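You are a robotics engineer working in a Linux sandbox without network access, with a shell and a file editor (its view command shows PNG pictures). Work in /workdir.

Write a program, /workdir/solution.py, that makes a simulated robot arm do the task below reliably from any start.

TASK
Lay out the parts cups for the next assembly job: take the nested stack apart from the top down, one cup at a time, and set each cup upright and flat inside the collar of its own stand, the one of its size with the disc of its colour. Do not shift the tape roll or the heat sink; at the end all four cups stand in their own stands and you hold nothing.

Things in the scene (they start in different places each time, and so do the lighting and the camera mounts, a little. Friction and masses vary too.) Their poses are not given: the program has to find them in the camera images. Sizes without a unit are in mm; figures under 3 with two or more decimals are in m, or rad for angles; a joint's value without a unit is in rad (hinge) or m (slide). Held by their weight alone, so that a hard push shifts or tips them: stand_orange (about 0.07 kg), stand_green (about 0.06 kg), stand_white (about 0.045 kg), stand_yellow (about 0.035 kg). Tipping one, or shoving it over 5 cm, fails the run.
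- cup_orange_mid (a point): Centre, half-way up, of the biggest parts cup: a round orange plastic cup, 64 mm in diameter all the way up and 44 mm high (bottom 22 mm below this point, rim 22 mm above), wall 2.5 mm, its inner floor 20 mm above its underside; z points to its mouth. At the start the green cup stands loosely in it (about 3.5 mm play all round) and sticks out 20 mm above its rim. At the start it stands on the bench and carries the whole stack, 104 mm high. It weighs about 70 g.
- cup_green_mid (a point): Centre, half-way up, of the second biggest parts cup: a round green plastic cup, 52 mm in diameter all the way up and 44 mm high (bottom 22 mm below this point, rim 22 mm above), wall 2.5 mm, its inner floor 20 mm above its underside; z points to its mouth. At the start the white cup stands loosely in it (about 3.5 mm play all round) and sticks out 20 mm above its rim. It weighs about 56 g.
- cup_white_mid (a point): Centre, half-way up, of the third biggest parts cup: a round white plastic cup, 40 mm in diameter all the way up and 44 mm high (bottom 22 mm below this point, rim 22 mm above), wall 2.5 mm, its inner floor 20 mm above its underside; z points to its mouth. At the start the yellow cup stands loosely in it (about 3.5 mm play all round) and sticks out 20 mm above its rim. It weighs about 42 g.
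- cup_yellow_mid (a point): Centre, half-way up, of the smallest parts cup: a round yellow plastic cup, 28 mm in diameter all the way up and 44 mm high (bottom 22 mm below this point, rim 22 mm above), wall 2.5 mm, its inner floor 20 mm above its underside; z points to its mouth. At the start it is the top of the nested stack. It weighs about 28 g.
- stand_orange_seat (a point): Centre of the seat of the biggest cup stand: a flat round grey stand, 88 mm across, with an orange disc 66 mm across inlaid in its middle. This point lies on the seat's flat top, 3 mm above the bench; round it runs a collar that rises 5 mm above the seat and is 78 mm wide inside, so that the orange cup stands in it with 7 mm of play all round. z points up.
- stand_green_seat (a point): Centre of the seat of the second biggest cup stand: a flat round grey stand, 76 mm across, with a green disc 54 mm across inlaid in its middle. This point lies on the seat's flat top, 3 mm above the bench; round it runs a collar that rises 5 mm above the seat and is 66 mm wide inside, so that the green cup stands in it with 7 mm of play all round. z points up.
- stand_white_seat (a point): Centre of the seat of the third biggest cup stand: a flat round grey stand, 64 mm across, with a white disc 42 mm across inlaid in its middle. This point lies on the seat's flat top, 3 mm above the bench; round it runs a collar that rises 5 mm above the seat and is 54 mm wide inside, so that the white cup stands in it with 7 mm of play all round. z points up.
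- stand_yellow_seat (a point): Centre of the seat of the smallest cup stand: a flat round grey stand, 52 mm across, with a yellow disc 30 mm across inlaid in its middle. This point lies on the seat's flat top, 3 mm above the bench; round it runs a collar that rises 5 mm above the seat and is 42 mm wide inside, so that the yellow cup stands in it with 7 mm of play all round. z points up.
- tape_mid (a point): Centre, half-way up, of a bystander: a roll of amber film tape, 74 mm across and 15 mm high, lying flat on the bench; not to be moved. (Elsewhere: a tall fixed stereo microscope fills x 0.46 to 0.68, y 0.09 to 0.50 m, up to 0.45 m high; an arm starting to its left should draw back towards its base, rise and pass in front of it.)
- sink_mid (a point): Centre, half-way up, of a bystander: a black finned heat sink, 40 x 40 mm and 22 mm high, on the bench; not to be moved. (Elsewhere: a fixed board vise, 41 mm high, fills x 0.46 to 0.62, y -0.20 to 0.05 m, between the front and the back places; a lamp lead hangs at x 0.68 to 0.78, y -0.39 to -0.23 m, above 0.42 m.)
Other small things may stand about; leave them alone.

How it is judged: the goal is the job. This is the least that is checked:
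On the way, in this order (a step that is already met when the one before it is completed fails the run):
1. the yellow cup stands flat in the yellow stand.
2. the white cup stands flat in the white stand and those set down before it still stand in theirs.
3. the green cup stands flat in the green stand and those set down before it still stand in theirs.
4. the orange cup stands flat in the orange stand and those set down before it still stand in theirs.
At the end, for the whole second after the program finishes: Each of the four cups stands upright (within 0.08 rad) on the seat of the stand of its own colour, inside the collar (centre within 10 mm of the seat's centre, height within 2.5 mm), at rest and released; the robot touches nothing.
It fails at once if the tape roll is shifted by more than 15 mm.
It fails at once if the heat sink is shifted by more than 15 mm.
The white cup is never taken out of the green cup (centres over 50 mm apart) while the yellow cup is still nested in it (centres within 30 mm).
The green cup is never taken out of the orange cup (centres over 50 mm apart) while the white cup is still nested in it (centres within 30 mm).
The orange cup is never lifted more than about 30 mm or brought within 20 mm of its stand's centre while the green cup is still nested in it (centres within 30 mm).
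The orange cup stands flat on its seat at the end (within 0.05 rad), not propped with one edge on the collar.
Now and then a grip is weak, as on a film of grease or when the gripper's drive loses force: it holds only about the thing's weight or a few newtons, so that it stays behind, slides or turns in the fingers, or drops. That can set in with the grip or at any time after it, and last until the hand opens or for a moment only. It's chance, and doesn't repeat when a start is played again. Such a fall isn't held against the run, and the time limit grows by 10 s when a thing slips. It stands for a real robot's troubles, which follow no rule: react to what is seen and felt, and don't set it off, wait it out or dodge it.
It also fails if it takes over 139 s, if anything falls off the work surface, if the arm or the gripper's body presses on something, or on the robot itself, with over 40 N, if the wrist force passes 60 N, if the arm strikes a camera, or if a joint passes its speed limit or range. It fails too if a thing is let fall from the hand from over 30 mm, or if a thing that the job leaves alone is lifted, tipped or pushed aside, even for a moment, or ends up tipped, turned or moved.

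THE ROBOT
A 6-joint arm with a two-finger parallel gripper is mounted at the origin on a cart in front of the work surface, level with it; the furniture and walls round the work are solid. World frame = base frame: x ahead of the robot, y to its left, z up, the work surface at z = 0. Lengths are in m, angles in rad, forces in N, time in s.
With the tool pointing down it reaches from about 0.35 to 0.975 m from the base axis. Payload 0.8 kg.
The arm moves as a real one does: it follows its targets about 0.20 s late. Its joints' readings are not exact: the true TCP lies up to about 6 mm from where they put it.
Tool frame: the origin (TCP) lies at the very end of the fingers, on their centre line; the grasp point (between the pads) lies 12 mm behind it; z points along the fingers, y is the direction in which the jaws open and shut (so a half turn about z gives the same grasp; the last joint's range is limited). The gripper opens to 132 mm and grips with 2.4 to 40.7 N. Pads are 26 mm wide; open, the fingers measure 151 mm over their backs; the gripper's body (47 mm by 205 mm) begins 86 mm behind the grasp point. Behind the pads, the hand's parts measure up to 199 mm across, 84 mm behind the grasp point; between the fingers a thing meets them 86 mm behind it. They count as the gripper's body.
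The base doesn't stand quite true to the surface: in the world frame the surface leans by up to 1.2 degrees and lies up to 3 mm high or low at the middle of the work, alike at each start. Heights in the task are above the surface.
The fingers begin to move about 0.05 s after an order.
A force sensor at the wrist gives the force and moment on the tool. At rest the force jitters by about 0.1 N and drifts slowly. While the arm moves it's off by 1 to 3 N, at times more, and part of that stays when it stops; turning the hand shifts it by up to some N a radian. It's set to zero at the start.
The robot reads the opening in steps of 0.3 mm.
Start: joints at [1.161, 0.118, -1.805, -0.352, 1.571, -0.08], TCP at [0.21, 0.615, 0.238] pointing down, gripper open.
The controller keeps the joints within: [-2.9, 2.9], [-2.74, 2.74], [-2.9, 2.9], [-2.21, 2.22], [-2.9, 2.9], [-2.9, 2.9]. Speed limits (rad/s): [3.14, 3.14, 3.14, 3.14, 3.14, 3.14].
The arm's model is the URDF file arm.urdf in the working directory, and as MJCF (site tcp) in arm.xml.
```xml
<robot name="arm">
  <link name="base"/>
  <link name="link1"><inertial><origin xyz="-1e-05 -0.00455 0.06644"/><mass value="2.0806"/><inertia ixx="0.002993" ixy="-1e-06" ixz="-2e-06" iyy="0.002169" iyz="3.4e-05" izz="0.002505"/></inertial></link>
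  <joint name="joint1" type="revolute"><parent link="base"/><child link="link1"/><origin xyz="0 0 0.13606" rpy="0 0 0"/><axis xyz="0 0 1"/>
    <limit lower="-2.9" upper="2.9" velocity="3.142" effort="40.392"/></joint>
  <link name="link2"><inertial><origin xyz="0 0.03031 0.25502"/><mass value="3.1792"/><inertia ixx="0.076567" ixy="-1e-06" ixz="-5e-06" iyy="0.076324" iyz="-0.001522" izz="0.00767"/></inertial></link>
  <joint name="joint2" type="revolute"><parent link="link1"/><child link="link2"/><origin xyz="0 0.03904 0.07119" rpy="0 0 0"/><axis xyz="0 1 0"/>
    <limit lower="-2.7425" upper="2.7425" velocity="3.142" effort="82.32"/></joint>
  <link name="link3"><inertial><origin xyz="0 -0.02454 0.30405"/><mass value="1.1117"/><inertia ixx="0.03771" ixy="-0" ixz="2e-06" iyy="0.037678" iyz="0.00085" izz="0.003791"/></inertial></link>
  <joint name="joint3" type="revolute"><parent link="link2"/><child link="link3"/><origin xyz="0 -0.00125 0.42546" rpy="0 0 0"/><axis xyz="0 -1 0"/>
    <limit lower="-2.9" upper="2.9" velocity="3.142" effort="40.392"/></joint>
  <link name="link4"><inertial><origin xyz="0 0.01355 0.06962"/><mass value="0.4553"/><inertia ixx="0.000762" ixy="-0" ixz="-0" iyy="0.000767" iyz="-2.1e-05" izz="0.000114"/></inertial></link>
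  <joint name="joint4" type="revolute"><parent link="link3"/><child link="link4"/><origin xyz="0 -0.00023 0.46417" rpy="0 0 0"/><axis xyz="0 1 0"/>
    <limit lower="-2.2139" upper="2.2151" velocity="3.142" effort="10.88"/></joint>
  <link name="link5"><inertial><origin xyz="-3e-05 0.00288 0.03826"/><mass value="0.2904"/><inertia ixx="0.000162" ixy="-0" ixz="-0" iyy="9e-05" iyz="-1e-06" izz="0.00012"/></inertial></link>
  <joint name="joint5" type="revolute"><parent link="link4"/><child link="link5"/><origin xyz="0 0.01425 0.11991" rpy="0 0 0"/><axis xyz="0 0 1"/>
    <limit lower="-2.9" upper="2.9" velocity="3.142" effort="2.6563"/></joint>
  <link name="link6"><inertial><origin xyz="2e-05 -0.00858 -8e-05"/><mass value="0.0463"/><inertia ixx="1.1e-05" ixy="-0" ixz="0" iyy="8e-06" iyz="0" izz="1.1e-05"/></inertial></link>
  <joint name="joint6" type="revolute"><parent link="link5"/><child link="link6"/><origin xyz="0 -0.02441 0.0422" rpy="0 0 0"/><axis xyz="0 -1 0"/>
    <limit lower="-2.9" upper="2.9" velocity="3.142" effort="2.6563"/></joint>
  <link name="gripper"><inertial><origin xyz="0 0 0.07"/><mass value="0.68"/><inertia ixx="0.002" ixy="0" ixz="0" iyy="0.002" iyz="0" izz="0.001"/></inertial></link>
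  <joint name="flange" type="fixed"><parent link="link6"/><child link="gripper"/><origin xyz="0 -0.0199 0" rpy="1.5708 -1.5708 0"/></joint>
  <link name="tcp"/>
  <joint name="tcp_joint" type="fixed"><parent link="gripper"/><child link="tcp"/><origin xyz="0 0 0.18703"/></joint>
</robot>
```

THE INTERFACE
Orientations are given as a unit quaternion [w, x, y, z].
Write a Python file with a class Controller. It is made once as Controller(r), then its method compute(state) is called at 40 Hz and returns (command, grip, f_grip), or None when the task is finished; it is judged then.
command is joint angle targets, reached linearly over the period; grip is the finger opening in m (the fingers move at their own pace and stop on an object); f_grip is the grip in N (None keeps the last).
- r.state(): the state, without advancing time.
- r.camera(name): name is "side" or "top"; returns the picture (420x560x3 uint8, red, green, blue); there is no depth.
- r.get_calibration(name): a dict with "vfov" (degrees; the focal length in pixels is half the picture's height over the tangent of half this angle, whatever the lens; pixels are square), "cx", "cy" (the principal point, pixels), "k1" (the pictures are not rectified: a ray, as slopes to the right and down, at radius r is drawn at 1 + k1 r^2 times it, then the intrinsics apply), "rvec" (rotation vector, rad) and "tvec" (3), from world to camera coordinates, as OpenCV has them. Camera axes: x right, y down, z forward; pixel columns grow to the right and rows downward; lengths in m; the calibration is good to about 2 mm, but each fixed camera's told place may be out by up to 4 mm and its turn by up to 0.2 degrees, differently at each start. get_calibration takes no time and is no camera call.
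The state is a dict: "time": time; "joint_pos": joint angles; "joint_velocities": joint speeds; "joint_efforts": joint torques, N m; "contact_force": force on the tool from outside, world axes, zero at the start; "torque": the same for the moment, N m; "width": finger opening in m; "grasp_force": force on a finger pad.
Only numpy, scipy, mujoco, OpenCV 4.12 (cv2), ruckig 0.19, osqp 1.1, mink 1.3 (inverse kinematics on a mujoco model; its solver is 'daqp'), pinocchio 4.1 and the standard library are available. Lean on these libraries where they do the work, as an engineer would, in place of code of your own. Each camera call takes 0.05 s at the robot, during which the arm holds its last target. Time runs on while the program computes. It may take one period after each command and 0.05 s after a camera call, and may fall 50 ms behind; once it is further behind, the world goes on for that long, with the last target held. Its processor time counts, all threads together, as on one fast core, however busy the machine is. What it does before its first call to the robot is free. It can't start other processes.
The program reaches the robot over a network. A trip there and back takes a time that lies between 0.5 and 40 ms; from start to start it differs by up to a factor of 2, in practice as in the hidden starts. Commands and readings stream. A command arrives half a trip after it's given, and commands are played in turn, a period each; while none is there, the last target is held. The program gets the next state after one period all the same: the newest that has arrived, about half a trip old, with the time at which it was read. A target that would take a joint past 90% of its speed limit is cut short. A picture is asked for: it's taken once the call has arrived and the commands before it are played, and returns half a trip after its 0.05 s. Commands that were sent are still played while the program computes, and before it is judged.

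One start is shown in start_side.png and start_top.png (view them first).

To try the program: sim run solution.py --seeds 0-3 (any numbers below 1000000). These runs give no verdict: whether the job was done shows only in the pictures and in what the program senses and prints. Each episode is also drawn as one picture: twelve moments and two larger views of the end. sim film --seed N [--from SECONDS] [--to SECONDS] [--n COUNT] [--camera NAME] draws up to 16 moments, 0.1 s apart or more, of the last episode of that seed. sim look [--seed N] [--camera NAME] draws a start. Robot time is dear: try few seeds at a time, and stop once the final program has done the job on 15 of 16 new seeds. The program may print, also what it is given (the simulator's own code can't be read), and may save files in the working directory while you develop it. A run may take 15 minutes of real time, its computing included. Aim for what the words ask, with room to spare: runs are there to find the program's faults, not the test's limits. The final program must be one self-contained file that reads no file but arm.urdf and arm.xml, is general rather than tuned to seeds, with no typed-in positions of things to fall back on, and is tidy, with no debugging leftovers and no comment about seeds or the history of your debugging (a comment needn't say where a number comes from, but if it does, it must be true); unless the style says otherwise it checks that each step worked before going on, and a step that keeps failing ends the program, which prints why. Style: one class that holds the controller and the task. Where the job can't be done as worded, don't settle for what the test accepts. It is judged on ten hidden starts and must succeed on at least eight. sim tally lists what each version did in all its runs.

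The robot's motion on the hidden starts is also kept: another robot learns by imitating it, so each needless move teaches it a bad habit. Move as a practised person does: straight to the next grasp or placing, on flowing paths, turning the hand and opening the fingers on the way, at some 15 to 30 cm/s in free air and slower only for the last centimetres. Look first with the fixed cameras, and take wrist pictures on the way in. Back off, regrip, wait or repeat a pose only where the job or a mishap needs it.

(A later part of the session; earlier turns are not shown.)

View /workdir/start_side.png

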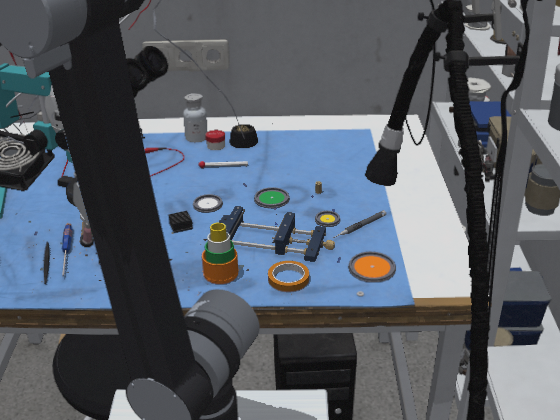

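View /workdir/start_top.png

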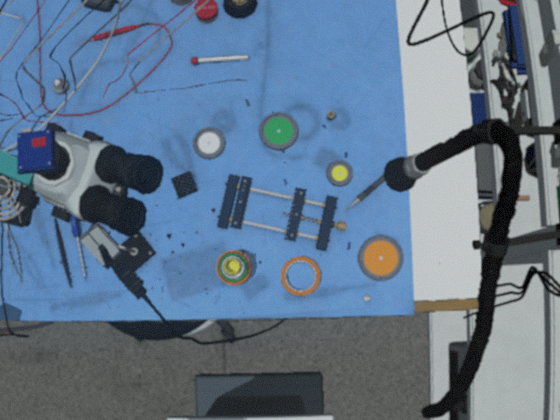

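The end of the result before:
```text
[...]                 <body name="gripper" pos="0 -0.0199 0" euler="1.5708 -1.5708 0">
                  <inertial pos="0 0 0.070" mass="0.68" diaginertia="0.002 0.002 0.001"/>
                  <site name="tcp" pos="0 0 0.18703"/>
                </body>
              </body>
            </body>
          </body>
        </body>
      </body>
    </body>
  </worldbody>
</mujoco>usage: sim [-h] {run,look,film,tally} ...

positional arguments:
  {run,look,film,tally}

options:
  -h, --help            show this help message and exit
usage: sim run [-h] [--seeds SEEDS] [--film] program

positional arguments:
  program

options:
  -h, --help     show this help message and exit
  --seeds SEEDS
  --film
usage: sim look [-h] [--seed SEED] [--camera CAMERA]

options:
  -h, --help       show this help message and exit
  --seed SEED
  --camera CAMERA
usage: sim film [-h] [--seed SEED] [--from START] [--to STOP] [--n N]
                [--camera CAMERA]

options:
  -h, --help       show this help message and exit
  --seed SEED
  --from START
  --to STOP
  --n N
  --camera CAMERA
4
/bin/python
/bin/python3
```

```bash
cd /workdir; mkdir -p data; cat > grab.py <<'E'
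import numpy as np, cv2, pickle, time, os
class Controller:
    def __init__(s,r):
        s.r=r
        d={'state':r.state()}
        for n in ('top','side'):
            d[n]=[r.camera(n) for _ in range(3)]; d['c'+n]=r.get_calibration(n)
        print(d['state'],d['ctop'],d['cside'], r.state()['time'])
        k=len(os.listdir('/workdir/data'))
        pickle.dump(d,open('/workdir/data/g%d_%d.pkl'%(k,os.getpid()),'wb'))
    def compute(s,st): return None
E
time sim run grab.py --seeds 0-1; ls data pics; sim look --seed 2; sim tally
```

```text
seed 0: ran (1.83 s)
  peaks (forces smoothed over 0.04 s; joint_speed as a share of its limit): {'wrist_N': 0.13, 'joint_speed': 0.04}
  printed:
    {'time': 0.0, 'joint_pos': array([ 1.16678563,  0.11818874, -1.80554297, -0.33694056,  1.57404063,
           -0.08029828]), 'joint_velocities': array([-0.00331075, -0.00321557,  0.00207467, -0.00293919,  0.08792543,
           -0.00228209]), 'joint_efforts': array([-2.11203498e-01, -1.88417522e+01,  1.51953011e+01, -1.82877482e+00,
           -2.75191061e-02,  1.63061588e-02]), 'contact_force': array([0., 0., 0.]), 'torque': array([-6.36332366e-05, -8.95339968e-04,  5.41600458e-04]), 'grasp_force': 0.0, 'width': 0.132411} {'vfov': 31.35553845863315, 'cx': 290.3854719408115, 'cy': 207.43515247092495, 'k1': -0.4051047856353863, 'rvec': array([ 2.16416251, -2.15566681,  0.12397745]), 'tvec': array([-0.05623283,  0.56615127,  1.32501207])} {'vfov': 33.179903312848765, 'cx': 273.5393196687937, 'cy': 209.52218981246898, 'k1': -0.19843432962343657, 'rvec': array([ 1.58163234, -1.6192467 ,  0.88001238]), 'tvec': array([-0.07667053,  0.3532393 ,  0.90327286])} 0.5167
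seed 1: ran (1.79 s)
  peaks (forces smoothed over 0.04 s; joint_speed as a share of its limit): {'wrist_N': 0.13, 'joint_speed': 0.04}
  printed:
    {'time': 0.0, 'joint_pos': array([ 1.16680595,  0.11820736, -1.80557131, -0.33696079,  1.57404637,
           -0.08024454]), 'joint_velocities': array([-0.00456294, -0.00233286,  0.00234174, -0.00226092,  0.09140988,
           -0.00070211]), 'joint_efforts': array([-2.02374581e-01, -1.88951406e+01,  1.52154517e+01, -1.82272852e+00,
            1.74710927e-02,  3.79345921e-02]), 'contact_force': array([0., 0., 0.]), 'torque': array([0.0103775 , 0.00691793, 0.00391036]), 'grasp_force': 0.0, 'width': 0.132411} {'vfov': 31.35553845863315, 'cx': 290.3854719408115, 'cy': 207.43515247092495, 'k1': -0.4051047856353863, 'rvec': array([ 2.15453061, -2.19614604,  0.103508  ]), 'tvec': array([-0.06374161,  0.53656292,  1.33506329])} {'vfov': 33.179903312848765, 'cx': 273.5393196687937, 'cy': 209.52218981246898, 'k1': -0.19843432962343657, 'rvec': array([ 1.60507318, -1.64328497,  0.87213992]), 'tvec': array([-0.08244657,  0.35433271,  0.9101453 ])} 0.475
2 run
data:
g0_954.pkl
g1_955.pkl

pics:
picture: /workdir/pics/look_1.png
version 1, grab.py: 2 runs, on seeds 0-1; peak wrist force 0 N, highest fall 0 mm, largest shift of a thing to be left alone 0 mm
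The program as it stands hasn't run.

real	0m11.845s
user	0m0.023s
sys	0m0.011s
```

```bash
cd /workdir; cat > grab.py <<'E'
import numpy as np, cv2, pickle, time, os
class Controller:
    def __init__(s,r):
        s.r=r
        d={'state':r.state()}
        for n in ('top','side'):
            d[n]=[r.camera(n) for _ in range(3)]; d['c'+n]=r.get_calibration(n)
        k=len(os.listdir('/workdir/data'))
        print(k)
        pickle.dump(d,open('/workdir/data/g%d_%d.pkl'%(k,os.getpid()),'wb'))
    def compute(s,st): return None
E
sim run grab.py --seeds 2-11 | grep -v peaks| tr '\n' ' '; ls pics
python - <<'E'
import pickle,glob,cv2,numpy as np
fs=sorted(glob.glob('data/*.pkl'),key=lambda f:int(f.split('_')[-1][:-4]))
D=[pickle.load(open(f,'rb')) for f in fs]
for n,(x0,y0,x1,y1) in (('top',(130,70,450,340)),('side',(130,130,450,330))):
    im=[cv2.resize(d[n][0][y0:y1,x0:x1,::-1],None,fx=1.6,fy=1.6,interpolation=cv2.INTER_CUBIC) for d in D]
    cv2.imwrite(n+'_all.png',np.vstack([np.hstack(im[i:i+3]) for i in range(0,12,3)]))
for d in D:
    for n in('top','side'):
        c=d['c'+n];R=cv2.Rodrigues(c['rvec'])[0];print(n,(-R.T@c['tvec']).round(3),end=' ')
    print()
E
```

View /workdir/top_all.png

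View /workdir/side_all.png

View /workdir/pics/look_1.png

```text
seed 2: ran (1.73 s)   printed:     3 seed 3: ran (1.83 s)   printed:     2 seed 4: ran (1.73 s)   printed:     4 seed 5: ran (1.84 s)   printed:     5 seed 6: ran (1.77 s)   printed:     6 seed 7: ran (1.83 s)   printed:     7 seed 8: ran (1.76 s)   printed:     8 seed 9: ran (1.75 s)   printed:     9 seed 10: ran (1.8 s)   printed:     10 seed 11: ran (1.82 s)   printed:     11 10 run look_1.png
top [ 0.41  -0.069  1.379] side [-0.566 -0.082  0.796] 
top [ 0.408 -0.058  1.382] side [-0.584 -0.087  0.774] 
top [ 0.395 -0.076  1.406] side [-0.561 -0.088  0.791] 
top [ 0.41  -0.076  1.401] side [-0.584 -0.091  0.788] 
top [ 0.386 -0.07   1.406] side [-0.554 -0.092  0.781] 
top [ 0.412 -0.071  1.376] side [-0.577 -0.08   0.797] 
top [ 0.395 -0.089  1.406] side [-0.579 -0.094  0.796] 
top [ 0.412 -0.059  1.375] side [-0.581 -0.107  0.767] 
top [ 0.385 -0.063  1.396] side [-0.554 -0.078  0.789] 
top [ 0.382 -0.076  1.402] side [-0.564 -0.107  0.781] 
top [ 0.398 -0.073  1.409] side [-0.569 -0.068  0.772] 
top [ 0.387 -0.071  1.376] side [-0.579 -0.089  0.776]
```

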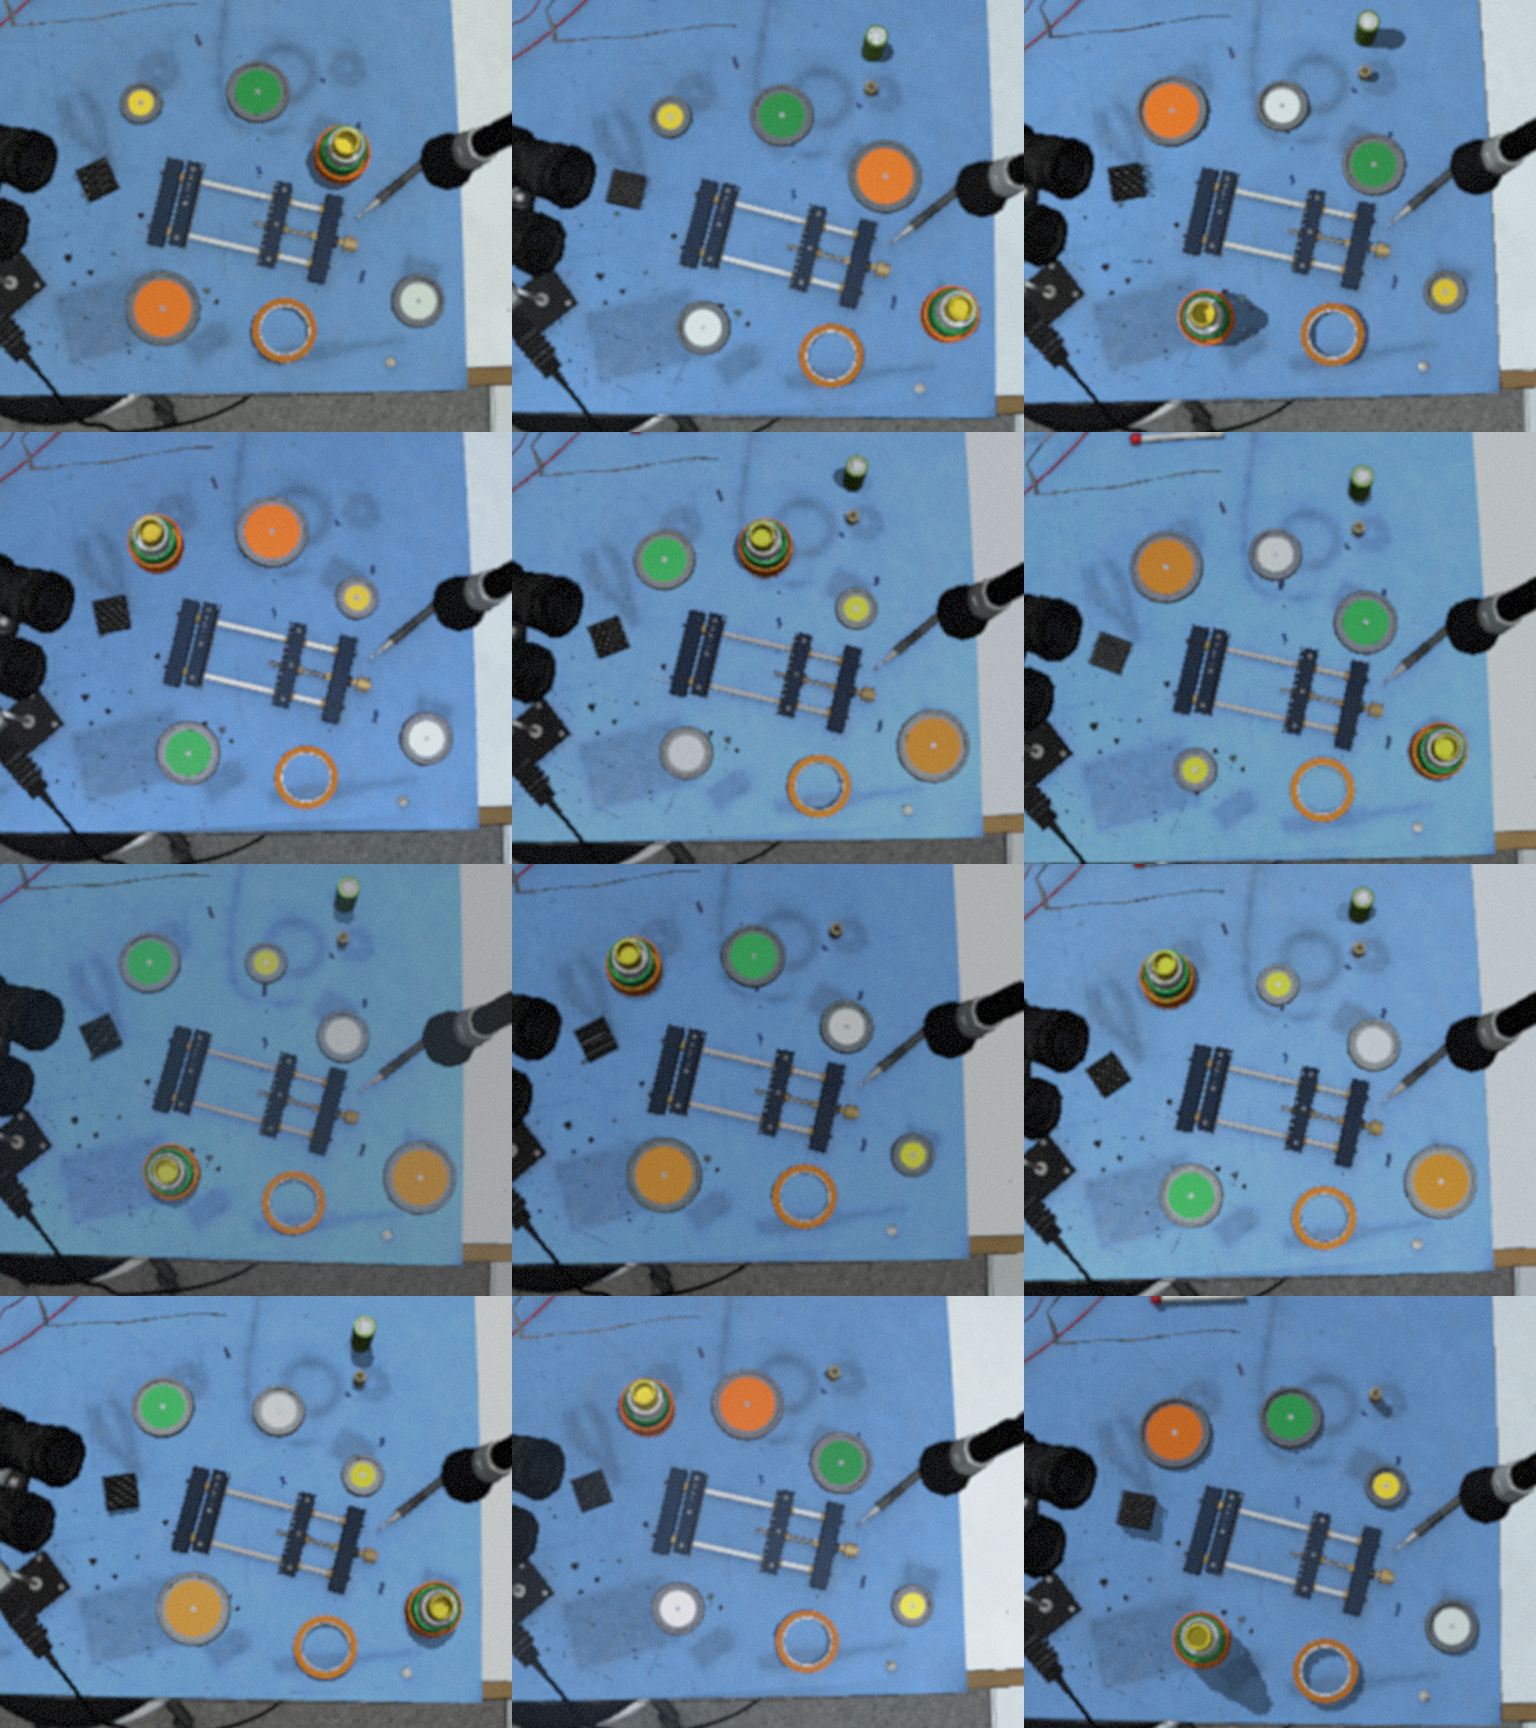

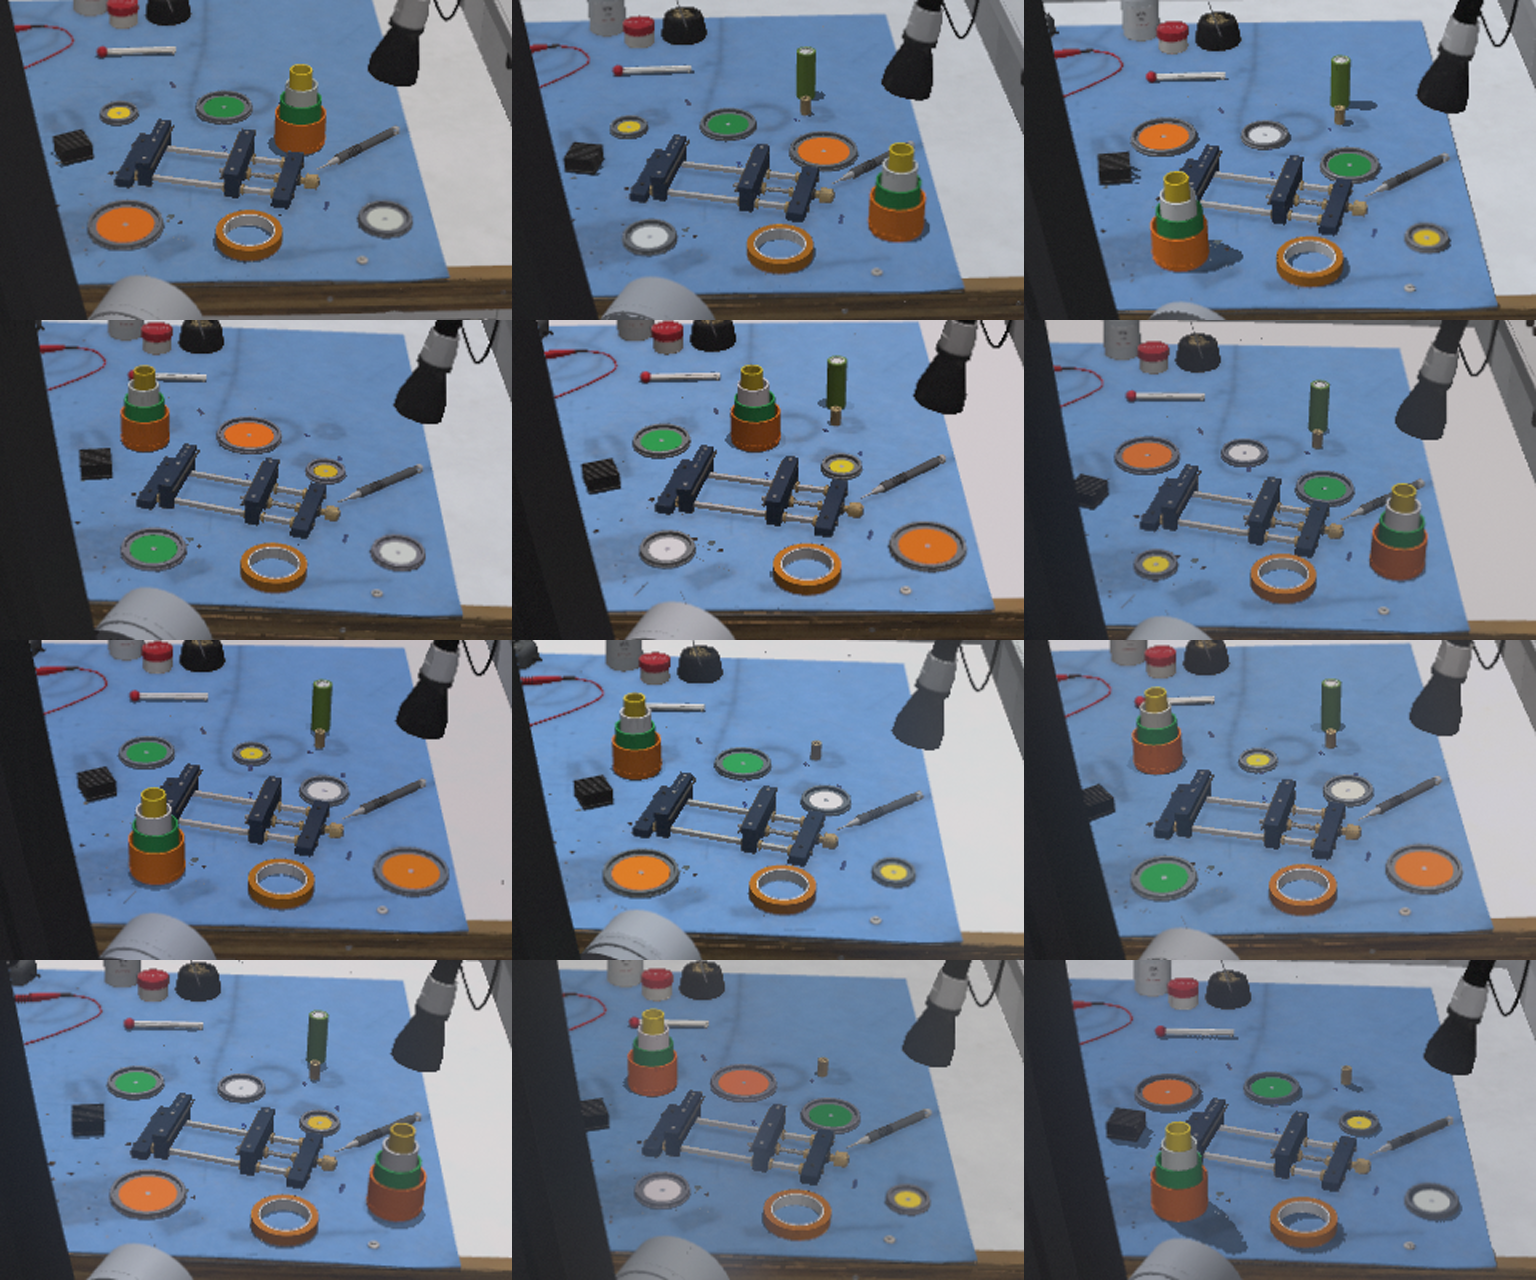

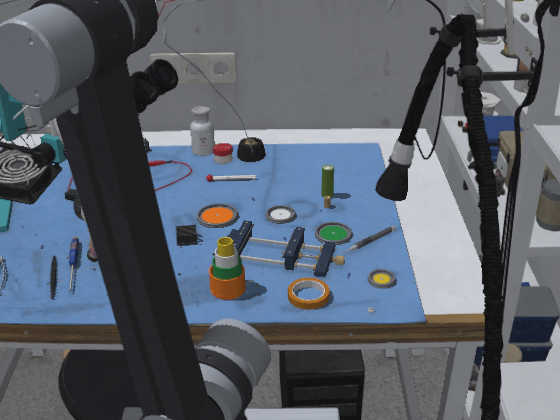

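```bash
cd /workdir; cat > util.py <<'E'
import pickle,glob,cv2,numpy as np
np.set_printoptions(precision=4,suppress=True,linewidth=160)
fs=sorted(glob.glob('/workdir/data/g*.pkl'),key=lambda f:int(f.split('_')[-1][:-4]))
D=[pickle.load(open(f,'rb')) for f in fs]
class Cam:
    def __init__(s,c):
        s.f=210/np.tan(np.radians(c['vfov'])/2);s.c=np.array([c['cx'],c['cy']]);s.k=c['k1']
        s.R=cv2.Rodrigues(np.array(c['rvec']))[0];s.t=np.array(c['tvec']);s.o=-s.R.T@s.t
    def proj(s,P):
        p=np.asarray(P)@s.R.T+s.t;u=p[...,:2]/p[...,2:];return u*(1+s.k*(u*u).sum(-1,keepdims=True))*s.f+s.c
    def ray(s,px):
        d=(np.asarray(px,float)-s.c)/s.f;u=d.copy()
        for _ in range(20):u=d/(1+s.k*(u*u).sum(-1,keepdims=True))
        v=np.concatenate([u,np.ones(u.shape[:-1]+(1,))],-1)@s.R
        return v/np.linalg.norm(v,axis=-1,keepdims=True)
    def plane(s,px,z):
        v=s.ray(px);return s.o+v*((z-s.o[2])/v[...,2:])
def tri(cs,ps):
    A=0;b=0
    for c,p in zip(cs,ps):
        v=c.ray(p);M=np.eye(3)-np.outer(v,v);A=A+M;b=b+M@c.o
    return np.linalg.solve(A,b)
E
python - <<'E'
from util import *
for d in D:
    print(d['state']['joint_pos'])
for d in D:
    out=[]
    cs=[Cam(d['c'+n]) for n in('top','side')]
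    hs=[cv2.cvtColor(np.mean(d[n],0).astype(np.uint8),cv2.COLOR_RGB2HSV) for n in('top','side')]
    for col,(a,b),r in (('g',(50,80),.027),('o',(5,20),.033),('y',(21,36),.015)):
        m=(hs[0][...,0]>=a)&(hs[0][...,0]<=b)&(hs[0][...,1]>90)
        n,l,st,ce=cv2.connectedComponentsWithStats(m.astype(np.uint8))
        A=np.pi*(r*cs[0].f/1.39)**2
        for i in range(1,n):
            if .6*A<st[i,4]<1.3*A and st[i,4]>.68*st[i,2]*st[i,3] and 150<ce[i][0]<440 and 90<ce[i][1]<330:
                P=cs[0].plane(ce[i],.003);p=cs[1].proj(P)
                m2=(hs[1][...,0]>=a)&(hs[1][...,0]<=b)&(hs[1][...,1]>90)
                n2,l2,st2,ce2=cv2.connectedComponentsWithStats(m2.astype(np.uint8))
                dd=np.linalg.norm(ce2-p,axis=1)+1e3*(st2[:,4]<20);j=dd.argmin()
                if dd[j]<8: print(col,P,cs[1].plane(ce2[j],.003)-P,tri(cs,[ce[i],ce2[j]]))
    print()
d=D[0]
for n in('top','side'):
    im=cv2.resize(np.mean(d[n],0).astype(np.uint8)[...,::-1],None,fx=3,fy=3,interpolation=cv2.INTER_CUBIC)
    im=(255*(im/255)**.6).astype(np.uint8)
    cv2.imwrite(n+'_big.png',im)
E
```

View /workdir/top_big.png

View /workdir/side_big.png

```text
[ 1.1668  0.1182 -1.8056 -0.337   1.574  -0.0802]
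[ 1.1668  0.1182 -1.8055 -0.3369  1.574  -0.0803]
[ 1.1668  0.1182 -1.8056 -0.3369  1.574  -0.0802]
[ 1.1668  0.1182 -1.8056 -0.3369  1.5741 -0.0803]
[ 1.1668  0.1182 -1.8056 -0.337   1.5741 -0.0803]
[ 1.1668  0.1182 -1.8056 -0.3369  1.5741 -0.0803]
[ 1.1668  0.1182 -1.8056 -0.337   1.574  -0.0802]
[ 1.1668  0.1182 -1.8056 -0.337   1.5741 -0.0803]
[ 1.1668  0.1182 -1.8056 -0.3369  1.5741 -0.0802]
[ 1.1668  0.1182 -1.8055 -0.3369  1.574  -0.0802]
[ 1.1668  0.1182 -1.8056 -0.3369  1.5741 -0.0803]
[ 1.1668  0.1182 -1.8056 -0.337   1.5741 -0.0802]
g [ 0.6891 -0.0778  0.003 ] [-0.0035 -0.0084  0.    ] [ 0.6896 -0.082   0.0004]
o [0.4377 0.0369 0.003 ] [ 0.0021 -0.0079  0.    ] [0.4379 0.0328 0.0047]
y [0.6791 0.0601 0.003 ] [-0.0026 -0.0085  0.    ] [0.6796 0.0561 0.0012]

g [ 0.6948 -0.0682  0.003 ] [-0.0212  0.0023  0.    ] [ 0.6978 -0.0669 -0.0118]
o [ 0.6227 -0.1892  0.003 ] [-0.0193  0.0036  0.    ] [ 0.6249 -0.189  -0.0108]
y [0.6927 0.0632 0.003 ] [-0.02    0.0011  0.    ] [ 0.6956  0.0658 -0.011 ]

g [ 0.6171 -0.1782  0.003 ] [-0.0033  0.0057  0.    ] [ 0.6175 -0.1755  0.0007]
o [0.6898 0.0616 0.003 ] [-0.003   0.0054  0.    ] [0.6901 0.0646 0.0008]
y [ 0.4627 -0.2571  0.003 ] [-0.0013  0.0049  0.    ] [ 0.4629 -0.2548  0.0021]

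g [0.4334 0.0171 0.003 ] [0.0019 0.0023 0.    ] [0.4333 0.0181 0.0045]
o [ 0.6949 -0.0843  0.003 ] [-0.0041  0.0017  0.    ] [ 0.6955 -0.0835  0.0002]
y [ 0.6139 -0.184   0.003 ] [-0.0022  0.0021  0.    ] [ 0.6142 -0.1831  0.0015]

g [0.676  0.0543 0.003 ] [-0.0013  0.0013  0.    ] [0.6762 0.0551 0.002 ]
o [ 0.4467 -0.2612  0.003 ] [ 0.0006 -0.0003  0.    ] [ 0.4467 -0.2612  0.0035]
y [ 0.612  -0.1742  0.003 ] [-0.0002  0.0005  0.    ] [ 0.612  -0.1739  0.0029]

g [ 0.6082 -0.176   0.003 ] [-0.0049 -0.0004  0.    ] [ 0.6087 -0.1765 -0.0006]
o [0.6813 0.0545 0.003 ] [-0.0067 -0.0005  0.    ] [ 0.6823  0.0549 -0.0018]
y [0.4433 0.0265 0.003 ] [-0.0005 -0.0018  0.    ] [0.4434 0.0256 0.0026]

g [0.6931 0.0577 0.003 ] [0.0013 0.002  0.    ] [0.6929 0.0585 0.0039]
o [ 0.4423 -0.2696  0.003 ] [0.0021 0.0026 0.    ] [ 0.4424 -0.2681  0.0047]
y [ 0.6954 -0.0823  0.003 ] [0.0008 0.0021 0.    ] [ 0.6953 -0.0812  0.0036]

g [ 0.6979 -0.0745  0.003 ] [-0.0083  0.0025  0.    ] [ 0.6991 -0.0732 -0.0026]
o [0.4437 0.0317 0.003 ] [-0.0026  0.0027  0.    ] [0.4436 0.0333 0.0012]
y [ 0.4622 -0.2553  0.003 ] [-0.0038  0.0024  0.    ] [ 0.4623 -0.2546  0.0003]

g [0.4365 0.0322 0.003 ] [ 0.0018 -0.0051  0.    ] [0.4366 0.0295 0.0044]
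o [ 0.4439 -0.261   0.003 ] [ 0.001  -0.0051  0.    ] [ 0.4437 -0.2634  0.0038]
y [ 0.684  -0.0762  0.003 ] [-0.0034 -0.0052  0.    ] [ 0.6846 -0.0788  0.0005]

g [0.6932 0.0645 0.003 ] [-0.0199  0.0039  0.    ] [ 0.6962  0.0688 -0.0115]
o [0.4515 0.0232 0.003 ] [-0.0132  0.0038  0.    ] [ 0.4518  0.0263 -0.0075]
y [ 0.6117 -0.1749  0.003 ] [-0.0184  0.0055  0.    ] [ 0.6139 -0.1732 -0.0107]

g [ 0.6157 -0.1756  0.003 ] [-0.0074  0.0039  0.    ] [ 0.6166 -0.1742 -0.0024]
o [ 0.6903 -0.0659  0.003 ] [-0.009   0.0038  0.    ] [ 0.6916 -0.064  -0.0033]
y [ 0.4433 -0.2547  0.003 ] [-0.0041  0.0037  0.    ] [ 0.4435 -0.2534 -0.0002]

g [ 0.6923 -0.0738  0.003 ] [0.0091 0.0048 0.    ] [ 0.6908 -0.0715  0.0094]
o [0.6728 0.0626 0.003 ] [0.0095 0.0056 0.    ] [0.6713 0.0644 0.0096]
y [ 0.6113 -0.1862  0.003 ] [0.0099 0.0046 0.    ] [ 0.6102 -0.1832  0.0103]
```

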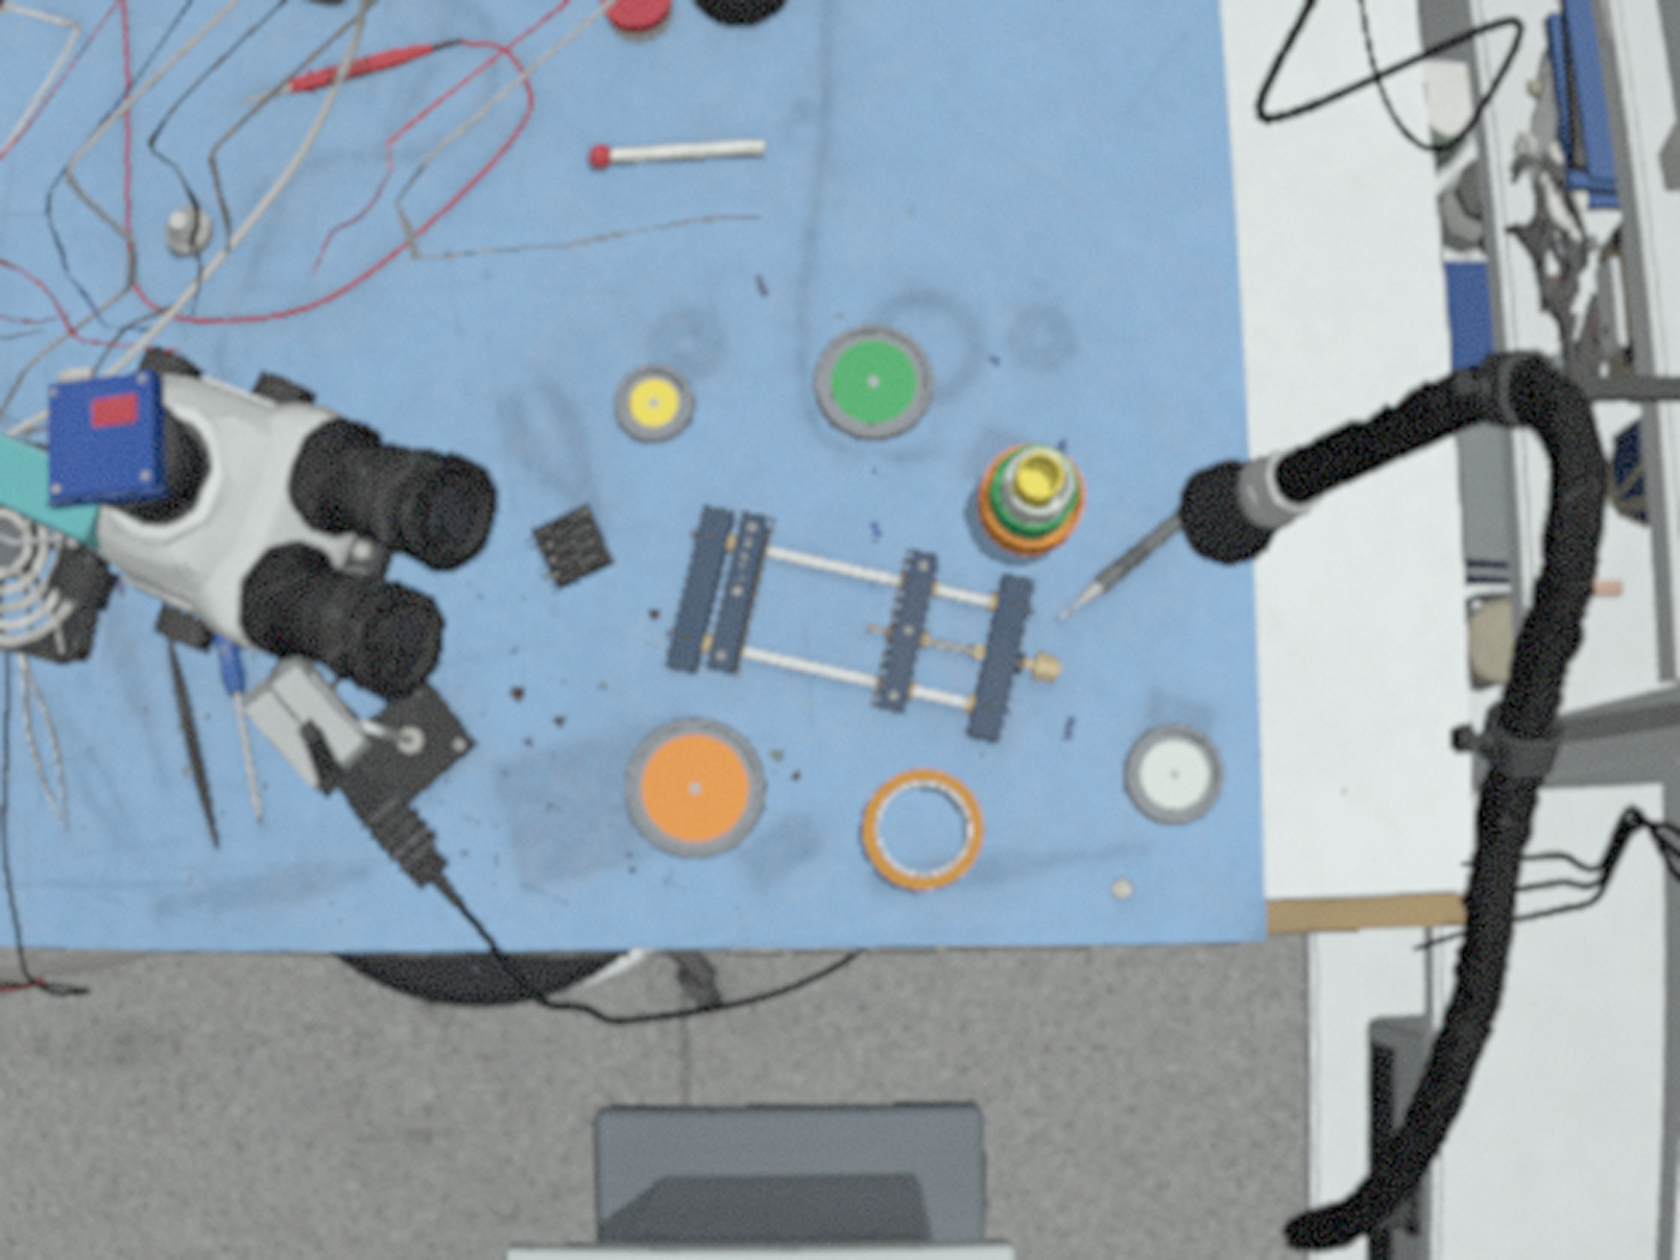

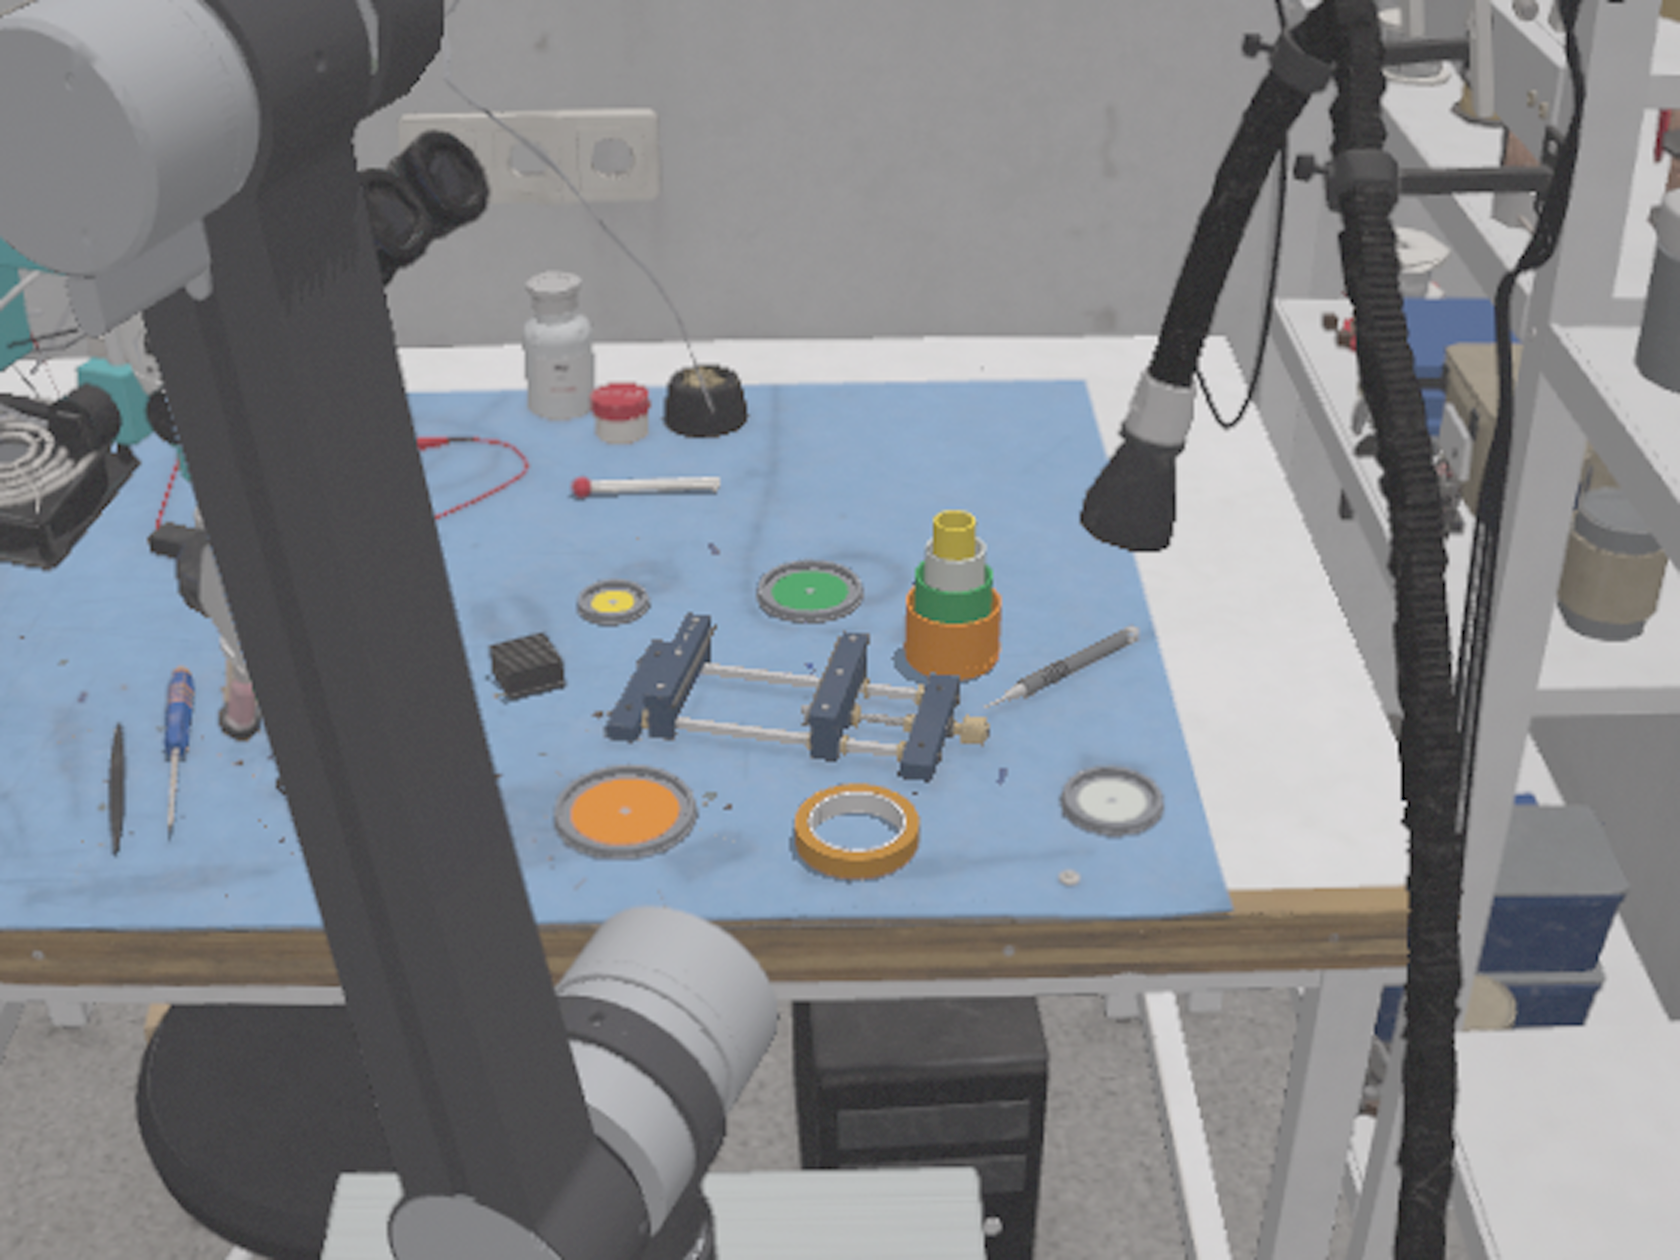

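```bash
cd /workdir; python - <<'E'
from util import *
d=D[0];cs=[Cam(d['c'+n]) for n in('top','side')]
for nm,a,b in [('nozzle',(1225,515),(1128,520)),('collar',(1270,490),(1160,410)),('hose bend',(1510,390),(1305,55)),('clamp2',(1520,750),(1365,180)),('eye far',(455,510),(445,175)),('eye near',(400,640),(385,210)),('lead',(1270,115),(1228,425)),('pen end',(1180,520),(1135,635)),('sink',(572,545),(527,652)),('tape',(922,828),(857,818)),('holder',(410,740),(240,720))]:
    a=(np.array(a)-1)/3;b=(np.array(b)-1)/3;P=tri(cs,[a,b]);print(nm,P,cs[0].proj(P)-a,cs[1].proj(P)-b)
for z in(0,.05,.1,.2):print(z,cs[0].plane(np.array([[470,745],[430,880],[250,710],[1300,1230],[1480,1000]])/3,z))
import mujoco
m=mujoco.MjModel.from_xml_path('arm.xml');dd=mujoco.MjData(m)
for q in([1.161, 0.118, -1.805, -0.352, 1.571, -0.08],d['state']['joint_pos']):
    dd.qpos[:]=q;mujoco.mj_forward(m,dd);print(dd.xpos,dd.site_xpos,dd.site_xmat.reshape(3,3),dd.qfrc_bias)
E
```

```text
nozzle [ 0.5852 -0.2832  0.1146] [3.1454 0.1722] [-2.8679  0.288 ]
collar [ 0.5878 -0.2973  0.1915] [4.0684 0.2693] [-3.6085  0.4103]
hose bend [ 0.5994 -0.3701  0.4151] [3.9777 0.4579] [-3.2285  0.6246]
clamp2 [ 0.4366 -0.3684  0.4023] [2.7993 0.3531] [-2.559   0.5096]
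eye far [0.5602 0.1178 0.3654] [ 0.9935 -0.1116] [-0.8276 -0.0688]
eye near [0.5    0.1424 0.3696] [ 1.3991 -0.1791] [-1.2179 -0.1218]
lead [ 0.8499 -0.3706  0.039 ] [19.0287  2.2597] [-16.2627   1.0994]
pen end [ 0.5945 -0.283   0.0198] [9.6261 0.6705] [-9.0379  0.6343]
sink [0.5876 0.1053 0.0216] [ 2.1722 -0.1815] [-2.0439 -0.0785]
tape [ 0.4107 -0.1063  0.0178] [ 2.4302 -0.0255] [-2.4994  0.0815]
holder [0.4623 0.2325 0.0581] [-14.9725   2.8759] [15.5441  0.5109]
0 [[ 0.4656  0.1771  0.    ]
 [ 0.3814  0.2042  0.    ]
 [ 0.4891  0.3219  0.    ]
 [ 0.1465 -0.3378  0.    ]
 [ 0.2889 -0.4567  0.    ]]
0.05 [[ 0.4636  0.1682  0.05  ]
 [ 0.3824  0.1943  0.05  ]
 [ 0.4862  0.3077  0.05  ]
 [ 0.156  -0.3281  0.05  ]
 [ 0.2933 -0.4427  0.05  ]]
0.1 [[ 0.4616  0.1593  0.1   ]
 [ 0.3834  0.1843  0.1   ]
 [ 0.4833  0.2936  0.1   ]
 [ 0.1656 -0.3184  0.1   ]
 [ 0.2977 -0.4286  0.1   ]]
0.2 [[ 0.4575  0.1414  0.2   ]
 [ 0.3855  0.1645  0.2   ]
 [ 0.4776  0.2652  0.2   ]
 [ 0.1847 -0.2989  0.2   ]
 [ 0.3065 -0.4005  0.2   ]]
[[ 0.      0.      0.    ]
 [ 0.      0.      0.1361]
 [-0.0358  0.0156  0.2072]
 [-0.0147  0.061   0.6298]
 [ 0.1591  0.4605  0.4696]
 [ 0.1938  0.5762  0.4696]
 [ 0.2106  0.6149  0.4452]
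 [ 0.2106  0.6149  0.4253]] [[0.2105 0.6148 0.2383]] [[ 0.3239  0.9461 -0.0003]
 [ 0.9461 -0.3239 -0.0001]
 [-0.0002 -0.0002 -1.    ]] [  0.     -13.5259  11.3201  -1.9164   0.0001   0.    ]
[[ 0.      0.      0.    ]
 [ 0.      0.      0.1361]
 [-0.0359  0.0153  0.2072]
 [-0.015   0.061   0.6297]
 [ 0.1564  0.4614  0.4693]
 [ 0.1904  0.5772  0.4674]
 [ 0.2068  0.6157  0.4423]
 [ 0.2066  0.6154  0.4224]] [[0.2049 0.6129 0.2354]] [[ 0.3181  0.948  -0.0093]
 [ 0.9479 -0.3182 -0.0135]
 [-0.0157 -0.0045 -0.9999]] [  0.     -13.5147  11.305   -1.904    0.0024  -0.    ]
```

```bash
cd /workdir; cat > probe.py <<'E'
import numpy as np, cv2, pickle, os, mujoco
from scipy.spatial.transform import Rotation as Rot
from scipy.interpolate import CubicSpline
DT=.025
def Rd(yaw):
    c,s=np.cos(yaw),np.sin(yaw)
    y=np.array([c,s,0]);z=np.array([0,0,-1.]);return np.c_[np.cross(y,z),y,z]
class Controller:
    def __init__(s,r):
        s.r=r;s.m=mujoco.MjModel.from_xml_path('arm.xml');s.d=mujoco.MjData(s.m)
        s.st=r.state();s.q=s.st['joint_pos'].copy();s.g=.132;s.log=[];s.pics=[];s.gen=s.run()
        s.cal={n:r.get_calibration(n) for n in('top','side')}
    def fk(s,q):
        s.d.qpos[:]=q;mujoco.mj_kinematics(s.m,s.d);mujoco.mj_comPos(s.m,s.d);return s.d.site_xpos[0].copy(),s.d.site_xmat[0].reshape(3,3).copy()
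    def ik(s,p,R):
        q=s.q.copy();J=np.zeros((6,6))
        for _ in range(4):
            a,B=s.fk(q);mujoco.mj_jacSite(s.m,s.d,J[:3],J[3:],0)
            q+=np.linalg.solve(J,np.r_[p-a,Rot.from_matrix(R@B.T).as_rotvec()])
        s.q=q
    def go(s,*pts,v=.2):
        P=np.array([s.x,*pts],float);L=np.r_[0,np.cumsum(np.linalg.norm(np.diff(P*[1,1,1,.15],axis=0),axis=1))]
        sp=CubicSpline(L,P,bc_type='natural');n=int(max(.6,1.5*L[-1]/v)/DT)
        for i in range(1,n+1):
            u=i/n;s.x=sp(L[-1]*u*u*(3-2*u));s.ik(s.x[:3],Rd(s.x[3]));yield
    def wait(s,t):
        for _ in range(int(t/DT)):yield
    def pic(s):
        s.pics.append((s.st,s.r.camera('top'),s.r.camera('side')))
    def touch(s,x,y,yaw):
        yield from s.go([x,y,.13,yaw]);yield from s.go([x,y,.018,yaw]);yield from s.wait(.6)
        s.pic();yield
        f0=s.st['contact_force'].copy()
        while s.st['contact_force'][2]-f0[2]<3 and s.x[2]>-.02:
            s.x[2]-=.008*DT;s.ik(s.x[:3],Rd(s.x[3]));yield
        print('touch',s.st['time'],s.fk(s.st['joint_pos'])[0].round(4),s.x.round(4),s.st['contact_force']-f0)
        yield from s.wait(.4)
        print('   rest',s.fk(s.st['joint_pos'])[0].round(4),s.st['contact_force']-f0)
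        yield from s.go([x,y,.13,yaw])
    def run(s):
        s.pic();yield from s.wait(.5)
        p,R=s.fk(s.q);s.x=np.r_[p,np.arctan2(R[1,1],R[0,1])]
        yield from s.go([.28,.33,.24,-.3],[.33,.1,.22,-.2],[.40,-.035,.13,0]);yield from s.wait(.6);s.pic()
        s.g=0
        yield from s.touch(.385,-.035,0)
        yield from s.touch(.385,-.195,0.5)
        yield from s.go([.45,-.05,.13,0])
        yield from s.touch(.62,-.02,0)
        yield from s.touch(.76,-.01,0)
        s.g=.06
        yield from s.go([.68,0,.13,0]);yield from s.wait(.6);s.pic()
        yield from s.go([.68,-.03,.13,1.57]);yield from s.wait(.6);s.pic()
    def compute(s,st):
        s.st=st
        try:next(s.gen)
        except StopIteration:
            pickle.dump((s.log,s.pics,s.cal),open('/workdir/data/probe%d.pkl'%os.getpid(),'wb'));return None
        s.log.append((st,s.q.copy(),s.g));return s.q,s.g,10
E
sim run probe.py --seeds 0; ls data pics
```

```text
seed 0: ran (42.52 s)
  peaks (forces smoothed over 0.04 s; joint_speed as a share of its limit): {'wrist_N': 32.78, 'joint_speed': 0.43}
  printed:
    touch 11.6417 [ 0.385  -0.0351 -0.002 ] [ 0.385 -0.035 -0.004  0.   ] [-3.48050551  0.56502287  5.56541895]
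       rest [ 0.3852 -0.0352 -0.0022] [-17.52604673   3.96680197  27.15135243]
    touch 18.825 [ 0.385  -0.1951 -0.0028] [ 0.385  -0.195  -0.0048  0.5   ] [-1.79395752  1.00974154  3.48952109]
       rest [ 0.3851 -0.1952 -0.0029] [-10.63818797   5.17569419  18.643277  ]
    touch 27.9083 [ 0.6208 -0.0198 -0.007 ] [ 0.62 -0.02 -0.01  0.  ] [-4.39202581  0.23343319  8.56627263]
       rest [ 0.6209 -0.0198 -0.0071] [-9.17916685  0.85902636 12.21900877]
    touch 35.8583 [ 0.7605 -0.0101 -0.01  ] [ 0.76   -0.01   -0.0128  0.    ] [-2.4667083   0.00585978  3.69999981]
       rest [ 0.7608 -0.0101 -0.0101] [-5.95199847  0.23861198  7.65776757]
seed 0 drawn, picture: /workdir/pics/film_13_0.png
1 run
data:
g0_954.pkl
g10_1073.pkl
g11_1076.pkl
g1_955.pkl
g2_1010.pkl
g3_1008.pkl
g4_1012.pkl
g5_1011.pkl
g6_1041.pkl
g7_1044.pkl
g8_1047.pkl
g9_1050.pkl
probe1172.pkl

pics:
film_13_0.png
look_1.png
```

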